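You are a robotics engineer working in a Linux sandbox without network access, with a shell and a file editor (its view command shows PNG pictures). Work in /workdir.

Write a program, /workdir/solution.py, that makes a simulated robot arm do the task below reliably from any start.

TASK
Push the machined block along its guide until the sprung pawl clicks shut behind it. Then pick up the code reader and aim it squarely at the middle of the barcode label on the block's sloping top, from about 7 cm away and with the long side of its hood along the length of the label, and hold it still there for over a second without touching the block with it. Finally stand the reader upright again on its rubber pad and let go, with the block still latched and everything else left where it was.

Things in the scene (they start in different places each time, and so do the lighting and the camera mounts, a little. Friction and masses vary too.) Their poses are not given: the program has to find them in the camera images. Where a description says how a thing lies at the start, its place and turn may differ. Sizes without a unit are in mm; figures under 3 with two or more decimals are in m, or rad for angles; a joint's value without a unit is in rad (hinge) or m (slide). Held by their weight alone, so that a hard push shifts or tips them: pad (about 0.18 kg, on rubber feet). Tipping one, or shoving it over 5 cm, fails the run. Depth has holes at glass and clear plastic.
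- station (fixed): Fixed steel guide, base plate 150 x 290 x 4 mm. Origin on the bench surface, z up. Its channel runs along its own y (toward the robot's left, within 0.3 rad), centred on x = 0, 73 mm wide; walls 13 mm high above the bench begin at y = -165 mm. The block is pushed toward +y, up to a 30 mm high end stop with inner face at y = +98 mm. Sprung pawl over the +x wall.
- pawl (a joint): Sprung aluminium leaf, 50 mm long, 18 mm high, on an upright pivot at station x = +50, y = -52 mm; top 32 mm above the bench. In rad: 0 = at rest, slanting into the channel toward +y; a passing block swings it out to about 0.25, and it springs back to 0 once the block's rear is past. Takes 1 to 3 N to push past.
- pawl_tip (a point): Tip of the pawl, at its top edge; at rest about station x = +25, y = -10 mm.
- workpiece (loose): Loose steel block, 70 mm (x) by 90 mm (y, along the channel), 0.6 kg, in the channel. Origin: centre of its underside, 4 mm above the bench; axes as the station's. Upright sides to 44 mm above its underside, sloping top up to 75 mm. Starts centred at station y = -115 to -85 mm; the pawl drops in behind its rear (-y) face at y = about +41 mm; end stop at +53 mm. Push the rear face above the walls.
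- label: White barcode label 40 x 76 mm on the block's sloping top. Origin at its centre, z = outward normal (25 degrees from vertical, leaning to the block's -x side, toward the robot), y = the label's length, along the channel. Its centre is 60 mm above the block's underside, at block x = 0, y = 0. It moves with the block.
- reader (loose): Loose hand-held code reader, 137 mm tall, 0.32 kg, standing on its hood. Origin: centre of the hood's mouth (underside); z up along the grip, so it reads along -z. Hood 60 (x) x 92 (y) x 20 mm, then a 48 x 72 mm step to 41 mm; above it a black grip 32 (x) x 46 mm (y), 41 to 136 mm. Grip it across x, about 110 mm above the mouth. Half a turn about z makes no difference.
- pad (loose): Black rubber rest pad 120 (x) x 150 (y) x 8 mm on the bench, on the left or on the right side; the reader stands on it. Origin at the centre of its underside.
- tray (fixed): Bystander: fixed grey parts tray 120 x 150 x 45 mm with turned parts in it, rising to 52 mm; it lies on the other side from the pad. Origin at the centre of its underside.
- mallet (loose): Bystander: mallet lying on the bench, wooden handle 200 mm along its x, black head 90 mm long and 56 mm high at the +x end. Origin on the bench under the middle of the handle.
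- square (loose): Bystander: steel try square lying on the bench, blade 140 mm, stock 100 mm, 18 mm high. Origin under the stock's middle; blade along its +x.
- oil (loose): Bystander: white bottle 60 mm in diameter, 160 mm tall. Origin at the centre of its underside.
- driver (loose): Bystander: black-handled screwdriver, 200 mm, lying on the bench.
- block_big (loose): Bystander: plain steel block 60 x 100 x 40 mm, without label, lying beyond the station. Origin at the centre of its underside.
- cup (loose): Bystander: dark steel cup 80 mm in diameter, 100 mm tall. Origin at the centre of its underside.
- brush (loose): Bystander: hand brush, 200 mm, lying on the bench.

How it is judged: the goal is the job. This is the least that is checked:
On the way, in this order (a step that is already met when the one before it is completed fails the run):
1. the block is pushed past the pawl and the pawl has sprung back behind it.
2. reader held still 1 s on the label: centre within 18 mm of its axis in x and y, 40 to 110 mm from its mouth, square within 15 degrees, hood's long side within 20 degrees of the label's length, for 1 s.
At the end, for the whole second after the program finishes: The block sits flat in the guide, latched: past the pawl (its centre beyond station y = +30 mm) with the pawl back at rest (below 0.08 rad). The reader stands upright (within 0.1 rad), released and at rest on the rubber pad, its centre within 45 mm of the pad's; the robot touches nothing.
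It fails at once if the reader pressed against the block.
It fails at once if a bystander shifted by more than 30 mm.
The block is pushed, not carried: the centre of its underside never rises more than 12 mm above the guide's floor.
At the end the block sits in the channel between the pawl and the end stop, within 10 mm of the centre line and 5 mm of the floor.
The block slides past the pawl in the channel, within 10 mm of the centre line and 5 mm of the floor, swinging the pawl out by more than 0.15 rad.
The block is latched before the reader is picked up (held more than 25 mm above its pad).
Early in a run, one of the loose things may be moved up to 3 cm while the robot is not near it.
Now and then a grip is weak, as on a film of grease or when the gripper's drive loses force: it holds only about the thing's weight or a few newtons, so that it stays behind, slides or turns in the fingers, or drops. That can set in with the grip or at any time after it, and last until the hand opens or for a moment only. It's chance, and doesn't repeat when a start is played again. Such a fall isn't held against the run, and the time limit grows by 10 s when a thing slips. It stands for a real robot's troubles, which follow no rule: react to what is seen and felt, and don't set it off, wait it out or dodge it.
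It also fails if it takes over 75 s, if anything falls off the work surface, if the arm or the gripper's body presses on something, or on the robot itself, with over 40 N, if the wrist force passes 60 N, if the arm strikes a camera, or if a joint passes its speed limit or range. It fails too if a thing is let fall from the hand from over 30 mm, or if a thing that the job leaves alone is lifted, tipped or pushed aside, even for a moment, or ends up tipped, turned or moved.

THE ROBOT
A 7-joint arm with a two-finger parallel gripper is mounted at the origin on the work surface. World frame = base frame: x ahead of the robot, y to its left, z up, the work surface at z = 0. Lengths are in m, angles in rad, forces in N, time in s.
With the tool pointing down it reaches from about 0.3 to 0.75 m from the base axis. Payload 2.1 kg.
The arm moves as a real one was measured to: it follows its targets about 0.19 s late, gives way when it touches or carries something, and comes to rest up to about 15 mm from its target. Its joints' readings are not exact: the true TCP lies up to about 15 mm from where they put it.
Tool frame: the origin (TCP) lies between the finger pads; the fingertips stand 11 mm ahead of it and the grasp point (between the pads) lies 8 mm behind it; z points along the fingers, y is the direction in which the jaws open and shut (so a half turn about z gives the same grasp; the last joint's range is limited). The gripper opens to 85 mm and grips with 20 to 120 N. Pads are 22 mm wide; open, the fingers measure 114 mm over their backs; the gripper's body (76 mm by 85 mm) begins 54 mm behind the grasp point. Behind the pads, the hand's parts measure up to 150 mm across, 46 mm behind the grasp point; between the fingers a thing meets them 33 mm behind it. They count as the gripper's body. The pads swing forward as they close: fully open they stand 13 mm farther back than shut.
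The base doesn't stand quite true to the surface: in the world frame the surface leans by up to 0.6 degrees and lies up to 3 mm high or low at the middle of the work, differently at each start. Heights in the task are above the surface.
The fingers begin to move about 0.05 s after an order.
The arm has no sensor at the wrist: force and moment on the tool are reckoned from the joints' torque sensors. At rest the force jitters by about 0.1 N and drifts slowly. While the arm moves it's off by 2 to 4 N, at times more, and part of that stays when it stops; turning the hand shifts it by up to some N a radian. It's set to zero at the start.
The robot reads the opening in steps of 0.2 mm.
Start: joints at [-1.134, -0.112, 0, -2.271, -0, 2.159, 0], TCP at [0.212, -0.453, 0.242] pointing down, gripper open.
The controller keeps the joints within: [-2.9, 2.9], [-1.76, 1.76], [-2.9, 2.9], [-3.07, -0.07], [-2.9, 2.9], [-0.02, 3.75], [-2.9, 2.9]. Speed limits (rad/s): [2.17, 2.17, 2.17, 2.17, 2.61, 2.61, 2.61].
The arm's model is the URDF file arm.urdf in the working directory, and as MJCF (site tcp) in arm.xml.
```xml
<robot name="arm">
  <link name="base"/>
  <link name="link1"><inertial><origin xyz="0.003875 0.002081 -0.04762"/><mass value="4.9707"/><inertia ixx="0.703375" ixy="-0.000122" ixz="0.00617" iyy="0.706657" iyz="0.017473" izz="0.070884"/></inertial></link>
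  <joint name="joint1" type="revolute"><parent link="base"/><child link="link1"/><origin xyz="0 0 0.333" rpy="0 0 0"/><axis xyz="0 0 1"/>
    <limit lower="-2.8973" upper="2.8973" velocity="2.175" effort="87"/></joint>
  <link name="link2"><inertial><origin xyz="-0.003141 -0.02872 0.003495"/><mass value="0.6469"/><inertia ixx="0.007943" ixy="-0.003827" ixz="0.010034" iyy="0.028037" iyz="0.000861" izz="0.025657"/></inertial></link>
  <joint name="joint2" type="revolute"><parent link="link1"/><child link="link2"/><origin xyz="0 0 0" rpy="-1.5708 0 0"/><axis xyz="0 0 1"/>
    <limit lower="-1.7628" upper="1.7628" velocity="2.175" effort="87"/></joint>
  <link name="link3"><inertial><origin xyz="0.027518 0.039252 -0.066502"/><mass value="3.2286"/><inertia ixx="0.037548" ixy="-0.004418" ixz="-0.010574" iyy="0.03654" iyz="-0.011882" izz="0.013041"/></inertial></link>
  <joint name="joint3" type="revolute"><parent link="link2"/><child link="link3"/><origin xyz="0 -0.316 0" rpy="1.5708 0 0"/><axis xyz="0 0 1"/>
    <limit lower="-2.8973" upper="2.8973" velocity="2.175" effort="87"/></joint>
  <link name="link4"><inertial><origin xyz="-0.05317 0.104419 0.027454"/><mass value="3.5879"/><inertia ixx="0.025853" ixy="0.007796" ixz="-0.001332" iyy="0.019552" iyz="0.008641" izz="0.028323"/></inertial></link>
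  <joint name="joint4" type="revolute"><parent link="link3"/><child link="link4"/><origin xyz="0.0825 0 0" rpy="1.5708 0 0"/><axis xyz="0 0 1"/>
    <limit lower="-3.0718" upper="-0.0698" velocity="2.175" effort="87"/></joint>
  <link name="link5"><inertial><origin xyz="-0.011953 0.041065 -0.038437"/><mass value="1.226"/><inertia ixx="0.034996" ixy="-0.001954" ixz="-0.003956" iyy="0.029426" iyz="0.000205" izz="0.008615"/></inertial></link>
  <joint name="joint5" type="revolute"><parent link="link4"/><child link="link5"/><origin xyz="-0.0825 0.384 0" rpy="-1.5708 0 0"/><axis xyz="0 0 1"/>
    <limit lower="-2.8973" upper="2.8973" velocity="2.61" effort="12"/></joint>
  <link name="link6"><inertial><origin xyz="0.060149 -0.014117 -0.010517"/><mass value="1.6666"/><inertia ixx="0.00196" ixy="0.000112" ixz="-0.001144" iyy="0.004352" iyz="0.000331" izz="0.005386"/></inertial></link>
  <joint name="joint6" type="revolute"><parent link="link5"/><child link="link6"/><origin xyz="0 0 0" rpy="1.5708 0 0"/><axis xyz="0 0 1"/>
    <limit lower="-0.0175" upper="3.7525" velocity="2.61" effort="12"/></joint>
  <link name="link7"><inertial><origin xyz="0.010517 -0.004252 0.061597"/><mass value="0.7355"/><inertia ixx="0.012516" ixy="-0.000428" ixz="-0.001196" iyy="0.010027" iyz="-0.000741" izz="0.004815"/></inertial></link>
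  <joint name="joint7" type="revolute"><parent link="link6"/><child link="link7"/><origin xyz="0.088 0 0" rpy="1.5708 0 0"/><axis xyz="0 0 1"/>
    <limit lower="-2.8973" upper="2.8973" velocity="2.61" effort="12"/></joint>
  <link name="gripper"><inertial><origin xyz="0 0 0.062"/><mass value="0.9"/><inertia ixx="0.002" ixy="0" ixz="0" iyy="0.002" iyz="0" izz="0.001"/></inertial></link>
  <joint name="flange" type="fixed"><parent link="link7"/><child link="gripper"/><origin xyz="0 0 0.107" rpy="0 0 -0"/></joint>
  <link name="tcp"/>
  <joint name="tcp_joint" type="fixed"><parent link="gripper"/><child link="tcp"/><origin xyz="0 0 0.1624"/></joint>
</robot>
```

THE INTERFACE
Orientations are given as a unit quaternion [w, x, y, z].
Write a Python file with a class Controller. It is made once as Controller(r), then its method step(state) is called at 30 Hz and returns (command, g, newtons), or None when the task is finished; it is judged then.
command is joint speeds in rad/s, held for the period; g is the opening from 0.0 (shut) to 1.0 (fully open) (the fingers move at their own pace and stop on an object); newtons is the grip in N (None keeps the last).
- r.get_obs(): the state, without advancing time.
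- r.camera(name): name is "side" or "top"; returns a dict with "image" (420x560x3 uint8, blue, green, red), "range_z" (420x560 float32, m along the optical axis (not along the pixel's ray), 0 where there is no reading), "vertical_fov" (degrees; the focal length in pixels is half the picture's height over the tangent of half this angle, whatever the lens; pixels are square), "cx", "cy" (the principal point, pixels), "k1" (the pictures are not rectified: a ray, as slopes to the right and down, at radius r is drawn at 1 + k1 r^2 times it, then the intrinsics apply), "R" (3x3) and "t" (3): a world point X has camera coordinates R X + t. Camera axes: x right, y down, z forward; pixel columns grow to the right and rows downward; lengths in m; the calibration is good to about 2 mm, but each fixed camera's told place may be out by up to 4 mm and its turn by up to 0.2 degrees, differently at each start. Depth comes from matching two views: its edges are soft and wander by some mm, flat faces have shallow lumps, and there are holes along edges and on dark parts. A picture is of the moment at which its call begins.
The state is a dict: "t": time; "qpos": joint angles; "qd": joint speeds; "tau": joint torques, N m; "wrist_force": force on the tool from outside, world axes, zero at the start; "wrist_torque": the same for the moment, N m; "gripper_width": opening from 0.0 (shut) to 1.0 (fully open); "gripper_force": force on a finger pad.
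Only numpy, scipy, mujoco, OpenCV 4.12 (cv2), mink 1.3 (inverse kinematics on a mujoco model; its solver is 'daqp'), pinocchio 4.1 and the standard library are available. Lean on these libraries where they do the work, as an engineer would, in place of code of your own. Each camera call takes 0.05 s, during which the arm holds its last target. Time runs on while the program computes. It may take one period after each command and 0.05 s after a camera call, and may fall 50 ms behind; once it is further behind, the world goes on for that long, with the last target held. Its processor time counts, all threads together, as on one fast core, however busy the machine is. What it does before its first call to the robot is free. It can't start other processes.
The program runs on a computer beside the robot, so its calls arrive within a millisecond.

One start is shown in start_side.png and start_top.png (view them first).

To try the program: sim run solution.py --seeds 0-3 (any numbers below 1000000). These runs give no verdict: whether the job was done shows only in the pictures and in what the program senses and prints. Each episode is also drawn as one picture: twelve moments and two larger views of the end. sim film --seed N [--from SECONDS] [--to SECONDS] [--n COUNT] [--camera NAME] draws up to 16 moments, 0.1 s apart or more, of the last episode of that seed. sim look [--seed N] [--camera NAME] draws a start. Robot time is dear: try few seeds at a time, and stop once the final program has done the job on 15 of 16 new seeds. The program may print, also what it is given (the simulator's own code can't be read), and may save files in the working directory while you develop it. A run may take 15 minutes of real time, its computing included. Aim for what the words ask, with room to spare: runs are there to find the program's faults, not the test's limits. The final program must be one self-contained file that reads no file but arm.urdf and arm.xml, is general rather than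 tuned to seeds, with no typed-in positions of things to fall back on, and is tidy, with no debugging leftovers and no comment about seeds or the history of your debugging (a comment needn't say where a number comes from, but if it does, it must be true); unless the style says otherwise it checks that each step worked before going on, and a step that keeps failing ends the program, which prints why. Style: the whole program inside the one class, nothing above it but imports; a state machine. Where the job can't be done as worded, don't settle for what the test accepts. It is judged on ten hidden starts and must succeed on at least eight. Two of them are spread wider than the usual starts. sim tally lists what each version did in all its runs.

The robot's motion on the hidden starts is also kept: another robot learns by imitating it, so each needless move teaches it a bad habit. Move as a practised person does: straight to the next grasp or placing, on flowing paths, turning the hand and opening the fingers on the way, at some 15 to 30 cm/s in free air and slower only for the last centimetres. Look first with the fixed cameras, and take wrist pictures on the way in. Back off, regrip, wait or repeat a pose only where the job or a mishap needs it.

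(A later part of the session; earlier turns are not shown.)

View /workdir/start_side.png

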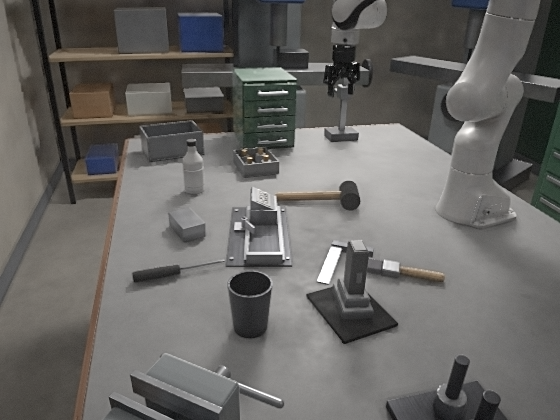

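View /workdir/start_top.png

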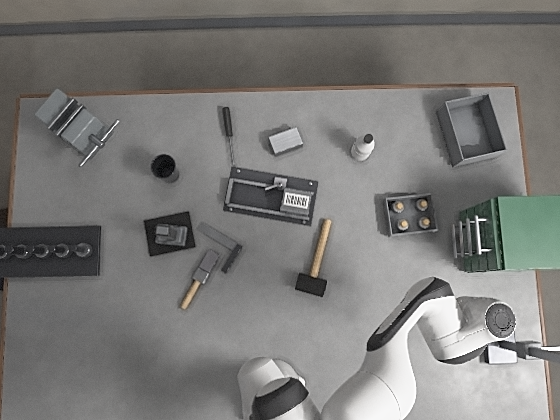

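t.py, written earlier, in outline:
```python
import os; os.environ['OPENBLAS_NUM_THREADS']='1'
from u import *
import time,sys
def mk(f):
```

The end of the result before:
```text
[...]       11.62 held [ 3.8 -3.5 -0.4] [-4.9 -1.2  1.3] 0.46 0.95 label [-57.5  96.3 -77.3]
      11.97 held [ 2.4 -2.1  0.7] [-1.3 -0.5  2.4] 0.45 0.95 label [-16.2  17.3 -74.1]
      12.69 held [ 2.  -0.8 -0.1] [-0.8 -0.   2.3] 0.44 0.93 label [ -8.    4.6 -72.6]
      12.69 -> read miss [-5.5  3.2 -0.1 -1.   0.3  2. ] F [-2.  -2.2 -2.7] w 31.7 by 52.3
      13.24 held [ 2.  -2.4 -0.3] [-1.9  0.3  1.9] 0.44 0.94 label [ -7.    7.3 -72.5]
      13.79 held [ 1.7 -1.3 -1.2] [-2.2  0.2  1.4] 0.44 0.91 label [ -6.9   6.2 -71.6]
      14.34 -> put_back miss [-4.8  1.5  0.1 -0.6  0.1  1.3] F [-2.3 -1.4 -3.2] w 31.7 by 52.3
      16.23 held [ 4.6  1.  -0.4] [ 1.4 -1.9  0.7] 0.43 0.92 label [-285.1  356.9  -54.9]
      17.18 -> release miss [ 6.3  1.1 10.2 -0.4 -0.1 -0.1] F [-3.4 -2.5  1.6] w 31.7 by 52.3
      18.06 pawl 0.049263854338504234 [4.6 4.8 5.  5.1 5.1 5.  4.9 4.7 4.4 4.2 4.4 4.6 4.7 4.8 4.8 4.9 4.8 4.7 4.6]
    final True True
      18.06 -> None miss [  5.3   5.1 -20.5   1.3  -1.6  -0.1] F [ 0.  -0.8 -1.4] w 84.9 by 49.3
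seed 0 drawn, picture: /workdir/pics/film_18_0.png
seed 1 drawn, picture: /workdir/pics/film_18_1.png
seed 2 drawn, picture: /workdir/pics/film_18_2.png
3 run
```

View /workdir/pics/film_18_0.png

```bash
cd /workdir; cat > lg.py <<'E'
from t import *
np.set_printoptions(precision=1,suppress=True,linewidth=200,legacy='1.25')
log,shots,keep=pickle.load(open(f'data/r{sys.argv[1]}.pkl','rb')); a,b,n=map(float,sys.argv[2:5])
for k in range(1,len(log),int(n)):
    nm,st,w,t,tr=log[k]
    if a<=st['t']<=b: print('%.2f'%st['t'],str(nm)[:7],'p',(t[:3,3]*1e3).round(),'v %.2f'%(np.linalg.norm((t-log[k-1][3])[:3,3])/(st['t']-log[k-1][1]['t'])),'e',(t-w)[:3,3]*1e3,'trim',tr[:3]*1e3,'F',st['wrist_force'],'w %.1f g %.0f'%(st['gripper_width']*85,st['gripper_force']))
E
python lg.py 0 2.4 18.4 4
```

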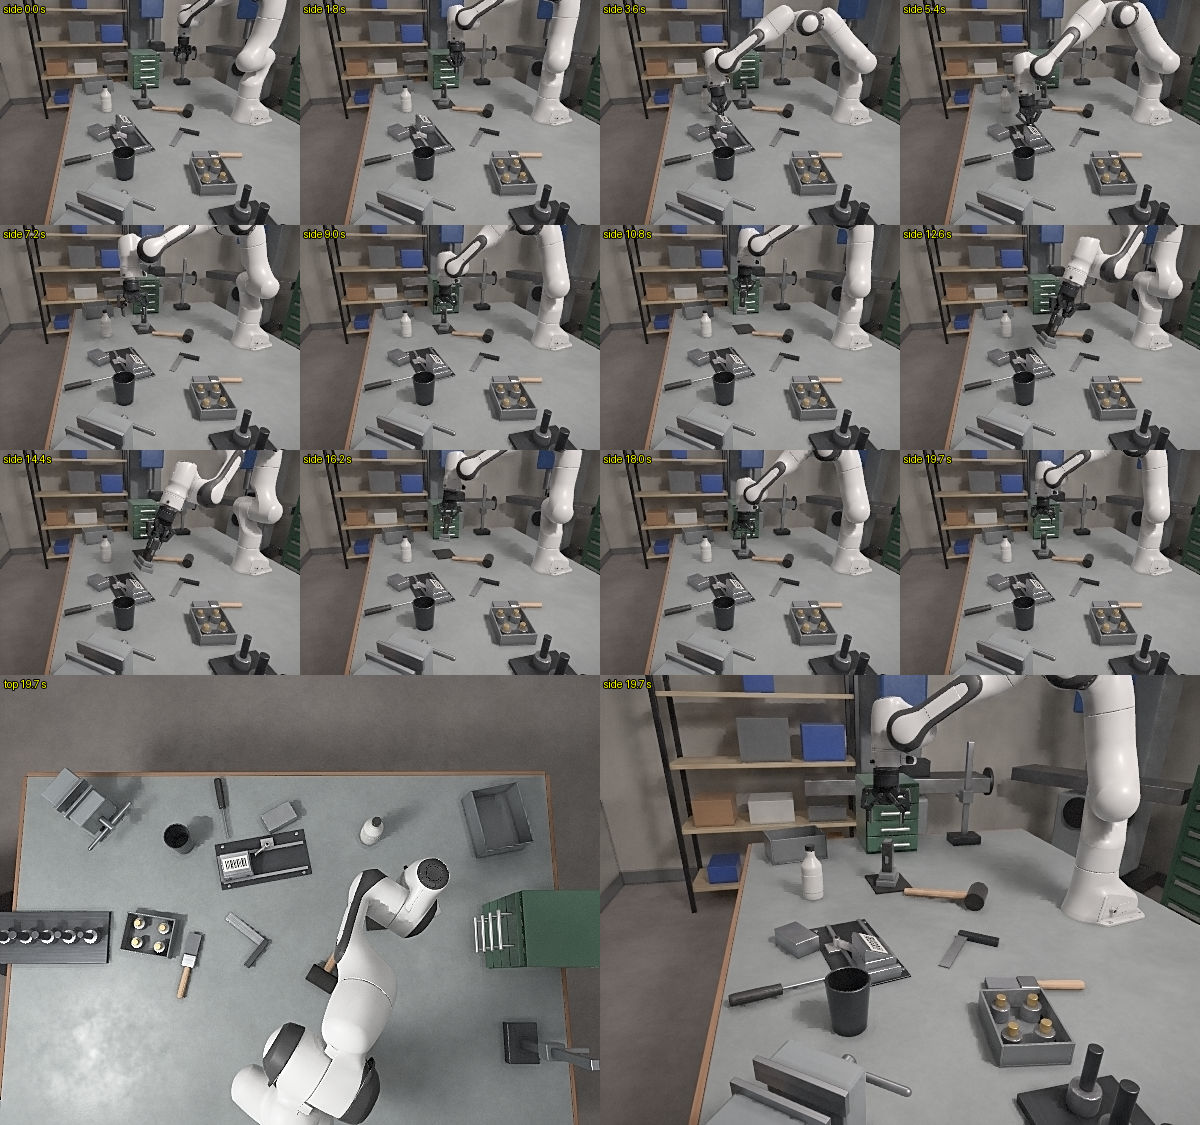

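```text
2.52 reach_b p [ 605. -133.  215.] v 0.27 e [-46.  -27.2  27.7] trim [7.7 2.8 0.4] F [-0.8  0.1  2.2] w 0.0 g 0
2.71 reach_b p [ 641. -106.  196.] v 0.27 e [-27.8 -13.3  37.4] trim [ 7.9  2.3 -0.4] F [ 0.9  0.4 -0. ] w 0.0 g 0
2.84 reach_b p [657. -93. 174.] v 0.21 e [-21.1  -7.3  49.3] trim [ 7.7  1.3 -0.9] F [-0.5 -0.4  0. ] w 0.0 g 0
2.98 reach_b p [667. -85. 147.] v 0.24 e [-14.4  -2.3  55.9] trim [ 7.8  0.6 -1.7] F [0.5 2.2 0.5] w 0.0 g 0
3.11 reach_b p [673. -82. 113.] v 0.27 e [-8.1  0.2 47. ] trim [ 7.9 -0.1 -2.5] F [ 1.2  0.7 -0.2] w 0.0 g 0
3.24 reach_b p [676. -82.  79.] v 0.24 e [-5.5  0.1 27.4] trim [ 8.2 -0.5 -2.5] F [0.3 0.  0.5] w 0.0 g 0
3.38 reach_b p [677. -83.  54.] v 0.15 e [-4.4 -0.7  9.6] trim [ 8.7 -0.8 -0.8] F [ 0.4  0.2 -0.2] w 0.0 g 0
3.51 push p [679. -84.  41.] v 0.06 e [-2.7 -1.6 -0.8] trim [ 9.4 -0.7  2.4] F [-0.5  1.8 -0.1] w 0.0 g 0
3.64 push p [681. -84.  40.] v 0.02 e [ 0.1 -4.6 -2.3] trim [ 9.7 -0.7  5.4] F [-0.5 -0.8 -1.8] w 0.0 g 0
3.77 push p [684. -83.  42.] v 0.03 e [  4.7 -10.4  -0.2] trim [ 9.1 -0.8  6.7] F [-0.5 -1.2 -0.3] w 0.0 g 0
3.91 push p [687. -79.  43.] v 0.04 e [  8.4 -14.7   0.7] trim [ 7.7 -1.   7.1] F [-0.3 -0.4 -0.5] w 0.0 g 0
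4.04 push p [689. -73.  44.] v 0.06 e [ 11.8 -15.9   1.3] trim [ 5.4 -1.4  6.9] F [-0.4  0.3 -0.1] w 0.0 g 0
4.17 push p [688. -65.  44.] v 0.06 e [ 12.9 -15.7   1.1] trim [ 2.6 -2.   6.6] F [ 0.4  0.1 -0.5] w 0.0 g 0
4.31 push p [686. -58.  43.] v 0.05 e [ 12.5 -18.5   0.8] trim [-0.1 -2.4  6.4] F [ 1.4 -1.9 -2. ] w -0.0 g 0
4.44 push p [683. -52.  43.] v 0.06 e [ 12.1 -25.4   0.7] trim [-2.1 -2.8  6.2] F [ 2.5 -2.6 -0.3] w -0.0 g 1
4.58 push p [680. -42.  43.] v 0.09 e [ 12.  -32.6   0.5] trim [-3.6 -3.1  6. ] F [ 1.8 -1.9 -1.1] w -0.0 g 1
4.71 push p [677. -28.  43.] v 0.12 e [ 11.4 -35.9   0.3] trim [-4.8 -3.3  5.9] F [ 3.5 -2.9  2.1] w -0.0 g 1
4.84 push p [674. -12.  43.] v 0.13 e [ 11.6 -36.9   0.3] trim [-5.7 -3.4  5.8] F [ 2.6 -2.9  0.6] w -0.0 g 1
4.97 push p [670.   6.  43.] v 0.14 e [ 10.7 -35.8   0.2] trim [-6.6 -3.6  5.7] F [ 1.2 -2.5 -1.4] w -0.0 g 1
5.11 push p [665.  24.  43.] v 0.14 e [  9.1 -34.7   0.1] trim [-7.3 -3.7  5.6] F [ 0.7 -2.  -0.8] w -0.0 g 1
5.24 push p [661.  41.  43.] v 0.13 e [  7.7 -34.    0. ] trim [-7.7 -3.8  5.5] F [ 2.9 -1.1 -1.9] w -0.0 g 1
5.38 push p [657.  58.  44.] v 0.13 e [  6.2 -30.9  -0. ] trim [-7.9 -3.8  5.5] F [ 2.1 -1.2  0.9] w -0.0 g 1
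5.51 push p [653.  74.  44.] v 0.12 e [  4.2 -24.6   0. ] trim [-8.  -3.9  5.4] F [ 2.3 -2.2 -1.8] w -0.0 g 1
5.64 push p [650.  87.  44.] v 0.09 e [  2.2 -19.6   0. ] trim [-7.8 -3.8  5.4] F [ 0.9 -1.1 -0.7] w -0.0 g 0
5.78 push p [648.  94.  44.] v 0.03 e [  1.9 -19.6   0. ] trim [-7.3 -3.7  5.4] F [ 0.9 -3.2  0. ] w -0.0 g 2
5.91 push p [648.  95.  44.] v 0.00 e [  3.2 -27.2   0. ] trim [-6.9 -3.6  5.3] F [ 2.1 -5.8  0.4] w -0.0 g 3
6.14 reach_r p [648.  95.  44.] v 0.00 e [  2.3 -21.2  -1.6] trim [-7.2  1.   5.2] F [ 2.4 -7.6 -0.9] w -0.0 g 4
6.28 reach_r p [648.  95.  44.] v 0.00 e [  0.   -4.6 -14. ] trim [-7.7  6.7  5.6] F [ 3.  -6.3 -2.4] w -0.0 g 4
6.41 reach_r p [648.  95.  45.] v 0.02 e [ -1.7   9.5 -41.5] trim [-7.9  8.9  7.1] F [ 1.6 -3.1 -4.1] w -0.0 g 1
6.54 reach_r p [647.  94.  57.] v 0.15 e [ -2.2  15.  -65.3] trim [-7.8  9.1  9.5] F [-0.4  0.8 -3. ] w 1.4 g 0
6.67 reach_r p [649.  92.  91.] v 0.30 e [  3.2  25.4 -65.2] trim [-7.8  8.4 11.7] F [-1.2  1.3 -2.5] w 20.6 g 0
6.81 reach_r p [649.  86. 135.] v 0.34 e [ 12.5  43.1 -45.7] trim [-8.   7.2 12.7] F [ 0.7  1.1 -0.7] w 40.5 g 0
6.94 reach_r p [645.  70. 174.] v 0.31 e [ 20.3  58.8 -20.8] trim [-8.5  5.4 12.3] F [-0.1  0.7  0.8] w 60.2 g 0
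7.08 reach_r p [638.  41. 199.] v 0.30 e [25.5 64.2 -2.7] trim [-9.2  3.6 11. ] F [2.  2.3 2.2] w 78.7 g 0
7.21 reach_r p [627.   3. 210.] v 0.32 e [26.6 61.1  3.8] trim [-10.    2.4   9.6] F [ 0.9  0.8 -0.9] w 84.9 g 0
7.34 reach_r p [613. -36. 211.] v 0.31 e [25.3 56.5  2.5] trim [-10.6   1.7   8.6] F [ 1.3  0.1 -0.2] w 84.9 g 0
7.47 reach_r p [597. -73. 211.] v 0.30 e [22.9 54.1 -0.6] trim [-10.9   1.5   8. ] F [ 2.3  0.6 -0.3] w 84.9 g 0
7.61 reach_r p [ 582. -109.  213.] v 0.28 e [20.7 53.8 -2.1] trim [-11.1   1.3   7.7] F [ 0.2  1.  -0.4] w 84.9 g 0
7.74 reach_r p [ 568. -143.  216.] v 0.28 e [18.9 54.1 -1.9] trim [-11.1   1.2   7.5] F [2.  1.3 0. ] w 84.9 g 0
7.88 reach_r p [ 553. -178.  219.] v 0.28 e [17.1 54.4  0.6] trim [-11.    1.    7.2] F [ 1.5  0.3 -0.1] w 84.9 g 0
8.01 reach_r p [ 539. -213.  222.] v 0.28 e [14.8 54.1  8.3] trim [-10.8   0.9   6.9] F [ 1.9  0.8 -0.7] w 84.9 g 0
8.14 reach_r p [ 525. -247.  222.] v 0.28 e [11.8 49.3 23.7] trim [-10.3   0.7   6.2] F [ 1.9  0.8 -0.1] w 84.9 g 0
8.32 reach_r p [ 505. -290.  212.] v 0.25 e [-1.6 24.1 38.5] trim [-9.5  0.9  5.1] F [ 1.7 -4.1  2.4] w 84.9 g 0
8.46 reach_r p [ 495. -309.  195.] v 0.18 e [-8.9 11.6 45.2] trim [-7.7  2.2  3.5] F [ 2.4 -2.1  0.3] w 84.9 g 0
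8.59 reach_r p [ 492. -317.  172.] v 0.19 e [-11.3   4.7  36.5] trim [-5.2  3.4  1.5] F [ 1.3 -1.9 -1.2] w 84.9 g 0
8.72 reach_r p [ 494. -317.  149.] v 0.16 e [-10.    4.8  21.7] trim [-2.3  4.   0.3] F [ 1.7 -1.5 -0.1] w 84.9 g 0
8.86 reach_r p [ 497. -315.  132.] v 0.10 e [-6.7  6.8 12.7] trim [-0.   3.3  0.5] F [ 2.2 -1.4  0.9] w 84.9 g 0
8.99 reach_r p [ 500. -314.  123.] v 0.06 e [-3.9  7.2  8.1] trim [1.5 1.7 1.3] F [ 1.5 -1.6  0.7] w 84.9 g 0
9.18 grasp p [ 502. -315.  117.] v 0.03 e [-1.9  6.1  2.7] trim [ 2.4 -0.1  2. ] F [ 1.8 -0.3  0.9] w 84.9 g 0
9.31 grasp p [ 502. -316.  115.] v 0.01 e [-1.3  5.6  1.4] trim [ 3.  -1.9  2.7] F [ 1.4 -1.3  1.5] w 70.5 g 0
9.44 grasp p [ 503. -316.  115.] v 0.00 e [-0.9  5.2  1.5] trim [ 3.3 -3.6  2.8] F [ 0.9 -0.5  0.1] w 51.3 g 0
9.57 grasp p [ 506. -318.  117.] v 0.04 e [1.8 3.3 3.5] trim [ 3.3 -3.6  2.8] F [ 1.9 -1.8 -2.5] w 31.2 g 72
9.71 aim p [ 505. -318.  117.] v 0.00 e [1.6 3.1 2. ] trim [ 3.  -4.1  2.4] F [ 0.1 -0.8  0.6] w 31.2 g 75
9.84 aim p [ 505. -318.  117.] v 0.00 e [ 1.6  3.1 -3.6] trim [ 2.5 -5.1  1.7] F [ 0.6 -0.9  1.3] w 31.2 g 75
9.97 aim p [ 505. -318.  117.] v 0.00 e [  1.7   2.9 -16.4] trim [ 2.  -6.   2.1] F [-0.1 -1.3  0.3] w 31.2 g 75
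10.11 aim p [ 505. -320.  118.] v 0.03 e [  1.5   0.3 -37.5] trim [ 1.6 -6.5  4.2] F [ 0.7  0.7 -3. ] w 31.2 g 75
10.29 aim p [ 506. -323.  132.] v 0.14 e [  1.3 -10.9 -53.9] trim [ 1.3 -6.3  7. ] F [ 2.1  0.1 -5.9] w 31.2 g 75
10.43 aim p [ 509. -324.  155.] v 0.19 e [  0.8 -31.5 -59.2] trim [ 0.9 -5.3  9.3] F [ 2.1 -1.  -6.1] w 31.2 g 75
10.56 aim p [ 511. -318.  185.] v 0.26 e [ -0.9 -56.3 -45.9] trim [ 0.6 -3.4 11.1] F [ 1.7 -2.4 -5.6] w 31.2 g 76
10.69 aim p [ 518. -298.  217.] v 0.30 e [  1.5 -72.3 -20.9] trim [ 0.  -0.9 11.7] F [ 1.7 -1.6 -4.1] w 31.2 g 76
10.82 aim p [ 525. -262.  237.] v 0.33 e [  3.5 -72.7  -1.4] trim [-0.8  1.3 11.2] F [ 1.3 -2.9 -2.1] w 31.2 g 76
10.96 aim p [ 529. -217.  244.] v 0.34 e [  1.6 -65.1   6. ] trim [-1.6  2.6 10.4] F [ 2.1 -0.7 -3.3] w 31.2 g 76
11.09 aim p [ 532. -175.  242.] v 0.31 e [ -0.4 -59.7   5.1] trim [-2.2  3.2  9.7] F [ 0.8 -1.6 -3. ] w 31.2 g 76
11.22 aim p [ 534. -136.  237.] v 0.29 e [ -3.  -58.    1.5] trim [-2.7  3.5  9.5] F [ 1.2 -1.3 -3.6] w 31.2 g 76
11.36 aim p [537. -99. 233.] v 0.28 e [ -5.2 -58.1  -0.8] trim [-2.9  3.7  9.6] F [ 0.5 -2.2 -4.3] w 31.2 g 76
11.49 aim p [541. -62. 232.] v 0.28 e [ -6.8 -58.3  -1.5] trim [-3.1  3.9  9.8] F [ 0.  -0.1 -4.1] w 31.2 g 76
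11.62 aim p [545. -25. 231.] v 0.29 e [ -8.1 -57.4  -1.2] trim [-3.1  4.1 10. ] F [-0.3 -1.  -3.9] w 31.2 g 76
11.76 aim p [548.  14. 230.] v 0.29 e [ -9.4 -55.5  -0.8] trim [-3.   4.2 10.2] F [-1.1 -1.8 -1.6] w 31.2 g 76
11.94 aim p [551.  64. 230.] v 0.27 e [-11.3 -41.7   0.2] trim [-2.8  3.9 10.4] F [ 0.4 -0.8 -4.1] w 31.2 g 76
12.07 aim p [552.  94. 231.] v 0.20 e [-14.8 -39.3   2.1] trim [-2.3  2.9 10.3] F [ 0.2 -0.  -2.7] w 31.2 g 76
12.21 aim p [553. 118. 231.] v 0.16 e [-14.7 -23.7   2.5] trim [-1.   2.1 10.1] F [ 0.6 -0.3 -2.8] w 31.2 g 76
12.39 aim p [552. 142. 227.] v 0.07 e [-15.7   0.1  -1.3] trim [ 2.1 -1.4 10.3] F [-1.7  0.2 -4.1] w 31.2 g 75
12.53 aim p [554. 143. 226.] v 0.04 e [-13.6   0.7  -2.4] trim [ 6.2 -4.6 11.1] F [-0.   0.8 -3.9] w 31.2 g 76
12.66 aim p [558. 137. 227.] v 0.05 e [-9.2 -4.6 -1.5] trim [ 9.6 -5.2 11.7] F [ 0.6  0.2 -3.8] w 31.2 g 75
12.79 aim p [563. 135. 228.] v 0.03 e [-5.1 -7.4 -0.2] trim [11.7 -3.7 11.9] F [ 1.2  1.6 -4.5] w 31.2 g 75
12.93 read p [566. 134. 229.] v 0.03 e [-1.9 -7.5  0.3] trim [12.5 -2.1 11.9] F [ 0.  -1.1 -3.4] w 31.2 g 75
13.11 read p [568. 135. 229.] v 0.01 e [ 0.7 -6.9  0.1] trim [12.5 -2.1 11.9] F [ 0.3  0.2 -2.8] w 31.2 g 75
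13.24 read p [569. 135. 228.] v 0.00 e [ 1.3 -6.7 -0.3] trim [12.5 -2.1 11.9] F [-0.6 -0.6 -3.1] w 31.2 g 75
13.38 read p [569. 135. 228.] v 0.00 e [ 1.5 -6.7 -0.4] trim [12.5 -2.1 11.9] F [-1.3 -0.9 -3. ] w 31.2 g 75
13.56 read p [569. 135. 228.] v 0.00 e [ 1.6 -6.7 -0.4] trim [12.5 -2.1 11.9] F [-2.  -0.6 -2.9] w 31.2 g 75
13.69 read p [569. 135. 228.] v 0.00 e [ 1.6 -6.7 -0.4] trim [12.5 -2.1 11.9] F [-1.8 -0.7 -2.9] w 31.2 g 75
13.82 read p [569. 135. 228.] v 0.00 e [ 1.6 -6.7 -0.4] trim [12.5 -2.1 11.9] F [-1.7 -0.7 -3.1] w 31.2 g 75
13.96 read p [569. 135. 228.] v 0.00 e [ 1.6 -6.7 -0.4] trim [12.5 -2.1 11.9] F [-2.  -0.6 -2.8] w 31.2 g 75
14.14 read p [569. 135. 228.] v 0.00 e [ 1.6 -6.8 -0.5] trim [12.5 -2.1 11.9] F [-1.8 -0.5 -3.1] w 31.2 g 75
14.28 read p [569. 135. 228.] v 0.00 e [ 1.6 -6.8 -0.5] trim [12.5 -2.1 11.9] F [-1.9 -0.5 -2.9] w 31.2 g 75
14.41 read p [569. 135. 228.] v 0.00 e [ 1.6 -6.8 -0.5] trim [12.5 -2.1 11.9] F [-1.9 -0.5 -2.9] w 31.2 g 75
14.54 read p [569. 135. 228.] v 0.00 e [ 1.6 -6.8 -0.5] trim [12.5 -2.1 11.9] F [-1.9 -0.6 -2.9] w 31.2 g 75
14.72 put_bac p [569. 135. 228.] v 0.00 e [ 3.   3.4 -0.8] trim [12.  -0.2 11.9] F [-1.9 -0.6 -3. ] w 31.2 g 75
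14.86 put_bac p [569. 135. 228.] v 0.01 e [ 6.9 30.2 -1.7] trim [11.4 -0.2 12.1] F [-1.8  0.3 -2.7] w 31.2 g 75
14.99 put_bac p [572. 124. 228.] v 0.13 e [14.3 56.3 -3. ] trim [10.6 -1.7 12.3] F [-1.2  3.7 -1.8] w 31.2 g 75
15.12 put_bac p [573.  95. 227.] v 0.28 e [21.2 63.6 -5.3] trim [ 9.4 -3.3 12.5] F [-1.2  3.2 -3.7] w 31.2 g 75
15.26 put_bac p [570.  52. 226.] v 0.34 e [22.5 57.5 -6.9] trim [ 8.1 -4.1 12.9] F [ 0.2  0.3 -3.9] w 31.2 g 76
15.39 put_bac p [561.   9. 228.] v 0.32 e [19.  51.4 -6.8] trim [ 7.  -4.1 13.4] F [ 1.9  1.8 -3.7] w 31.2 g 76
15.53 put_bac p [552. -30. 230.] v 0.29 e [14.6 49.9 -5.4] trim [ 6.4 -3.7 13.7] F [ 2.3 -0.6 -5.7] w 31.2 g 76
15.66 put_bac p [543. -66. 233.] v 0.27 e [11.3 51.1 -3.6] trim [ 6.  -3.4 13.9] F [ 2.7  1.4 -4.7] w 31.2 g 75
15.79 put_bac p [ 534. -101.  238.] v 0.27 e [ 7.5 53.  -0.3] trim [ 5.9 -3.1 13.9] F [ 0.7  1.8 -4.6] w 31.2 g 75
15.93 put_bac p [ 526. -135.  242.] v 0.26 e [ 4.8 55.4  3.4] trim [ 6.1 -3.  13.6] F [ 1.7  2.6 -5.1] w 31.2 g 75
16.06 put_bac p [ 520. -169.  245.] v 0.26 e [ 3.9 58.   8.3] trim [ 6.4 -3.1 13.2] F [ 1.5  1.3 -4.7] w 31.2 g 75
16.19 put_bac p [ 516. -204.  245.] v 0.26 e [ 3.9 58.4 18.5] trim [ 6.7 -3.5 12.5] F [ 2.5 -0.5 -3.5] w 31.2 g 75
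16.32 put_bac p [ 511. -239.  240.] v 0.27 e [ 3.2 51.5 35.2] trim [ 7.  -3.8 11.5] F [-0.3 -0.1 -2.3] w 31.2 g 76
16.46 put_bac p [ 507. -272.  227.] v 0.27 e [ 1.1 35.4 51.3] trim [ 7.3 -4.  10.1] F [ 1.7 -1.4 -1.7] w 31.2 g 76
16.64 put_bac p [ 500. -301.  192.] v 0.23 e [-4.6 11.9 43. ] trim [ 8.  -3.1  9. ] F [ 0.5 -0.5 -4.1] w 31.2 g 76
16.77 put_bac p [ 500. -309.  166.] v 0.20 e [-4.6  5.  32.5] trim [ 8.9 -2.1  8.4] F [ 3.  -2.8 -4.6] w 31.2 g 76
16.91 put_bac p [ 502. -310.  143.] v 0.16 e [-2.3  3.7 17.1] trim [ 9.7 -1.4  8.6] F [ 1.5 -2.9 -5.5] w 31.2 g 76
17.04 put_bac p [ 505. -310.  128.] v 0.08 e [0.5 4.6 7.9] trim [ 9.9 -1.6  8.8] F [ 1.7  0.4 -2.3] w 31.2 g 76
17.18 put_bac p [ 507. -310.  122.] v 0.03 e [2.7 4.4 7.1] trim [ 9.4 -2.4  8.8] F [ 0.8 -1.1 -4.4] w 31.2 g 76
17.31 put_bac p [ 509. -311.  119.] v 0.02 e [4.1 2.8 9.9] trim [ 8.3 -3.2  8.8] F [ 0.4 -1.3 -3.5] w 31.2 g 76
17.44 put_bac p [ 510. -313.  116.] v 0.03 e [ 5.   1.3 12.2] trim [ 6.9 -3.7  8.8] F [ 0.6 -3.5 -3.6] w 31.2 g 76
17.57 release p [ 510. -313.  115.] v 0.02 e [ 5.8  1.  10.7] trim [ 6.9 -3.7  8.8] F [ 0.5 -2.4 -2.9] w 36.9 g 0
17.71 release p [ 511. -314.  114.] v 0.01 e [ 6.3 -0.2 10.1] trim [ 6.9 -3.7  8.8] F [-0.2 -0.5 -1.8] w 56.6 g 0
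17.84 release p [ 511. -315.  114.] v 0.00 e [ 5.9 -0.6  3.7] trim [ 5.3 -3.5  6.8] F [-0.5  0.8 -1.3] w 75.3 g 0
17.98 release p [ 511. -315.  114.] v 0.00 e [  4.1  -0.6 -19.7] trim [ 3.6 -3.3  5.4] F [-0.1  0.3 -1. ] w 84.9 g 0
18.11 release p [ 512. -316.  118.] v 0.06 e [  2.8  -1.2 -48.4] trim [ 2.8 -3.1  6.6] F [ 1.5 -0.8 -3.4] w 84.9 g 0
18.24 release p [ 514. -317.  137.] v 0.20 e [  3.8  -2.5 -48. ] trim [ 1.9 -2.8  9.1] F [-0.8 -1.3 -3.1] w 84.9 g 0
```

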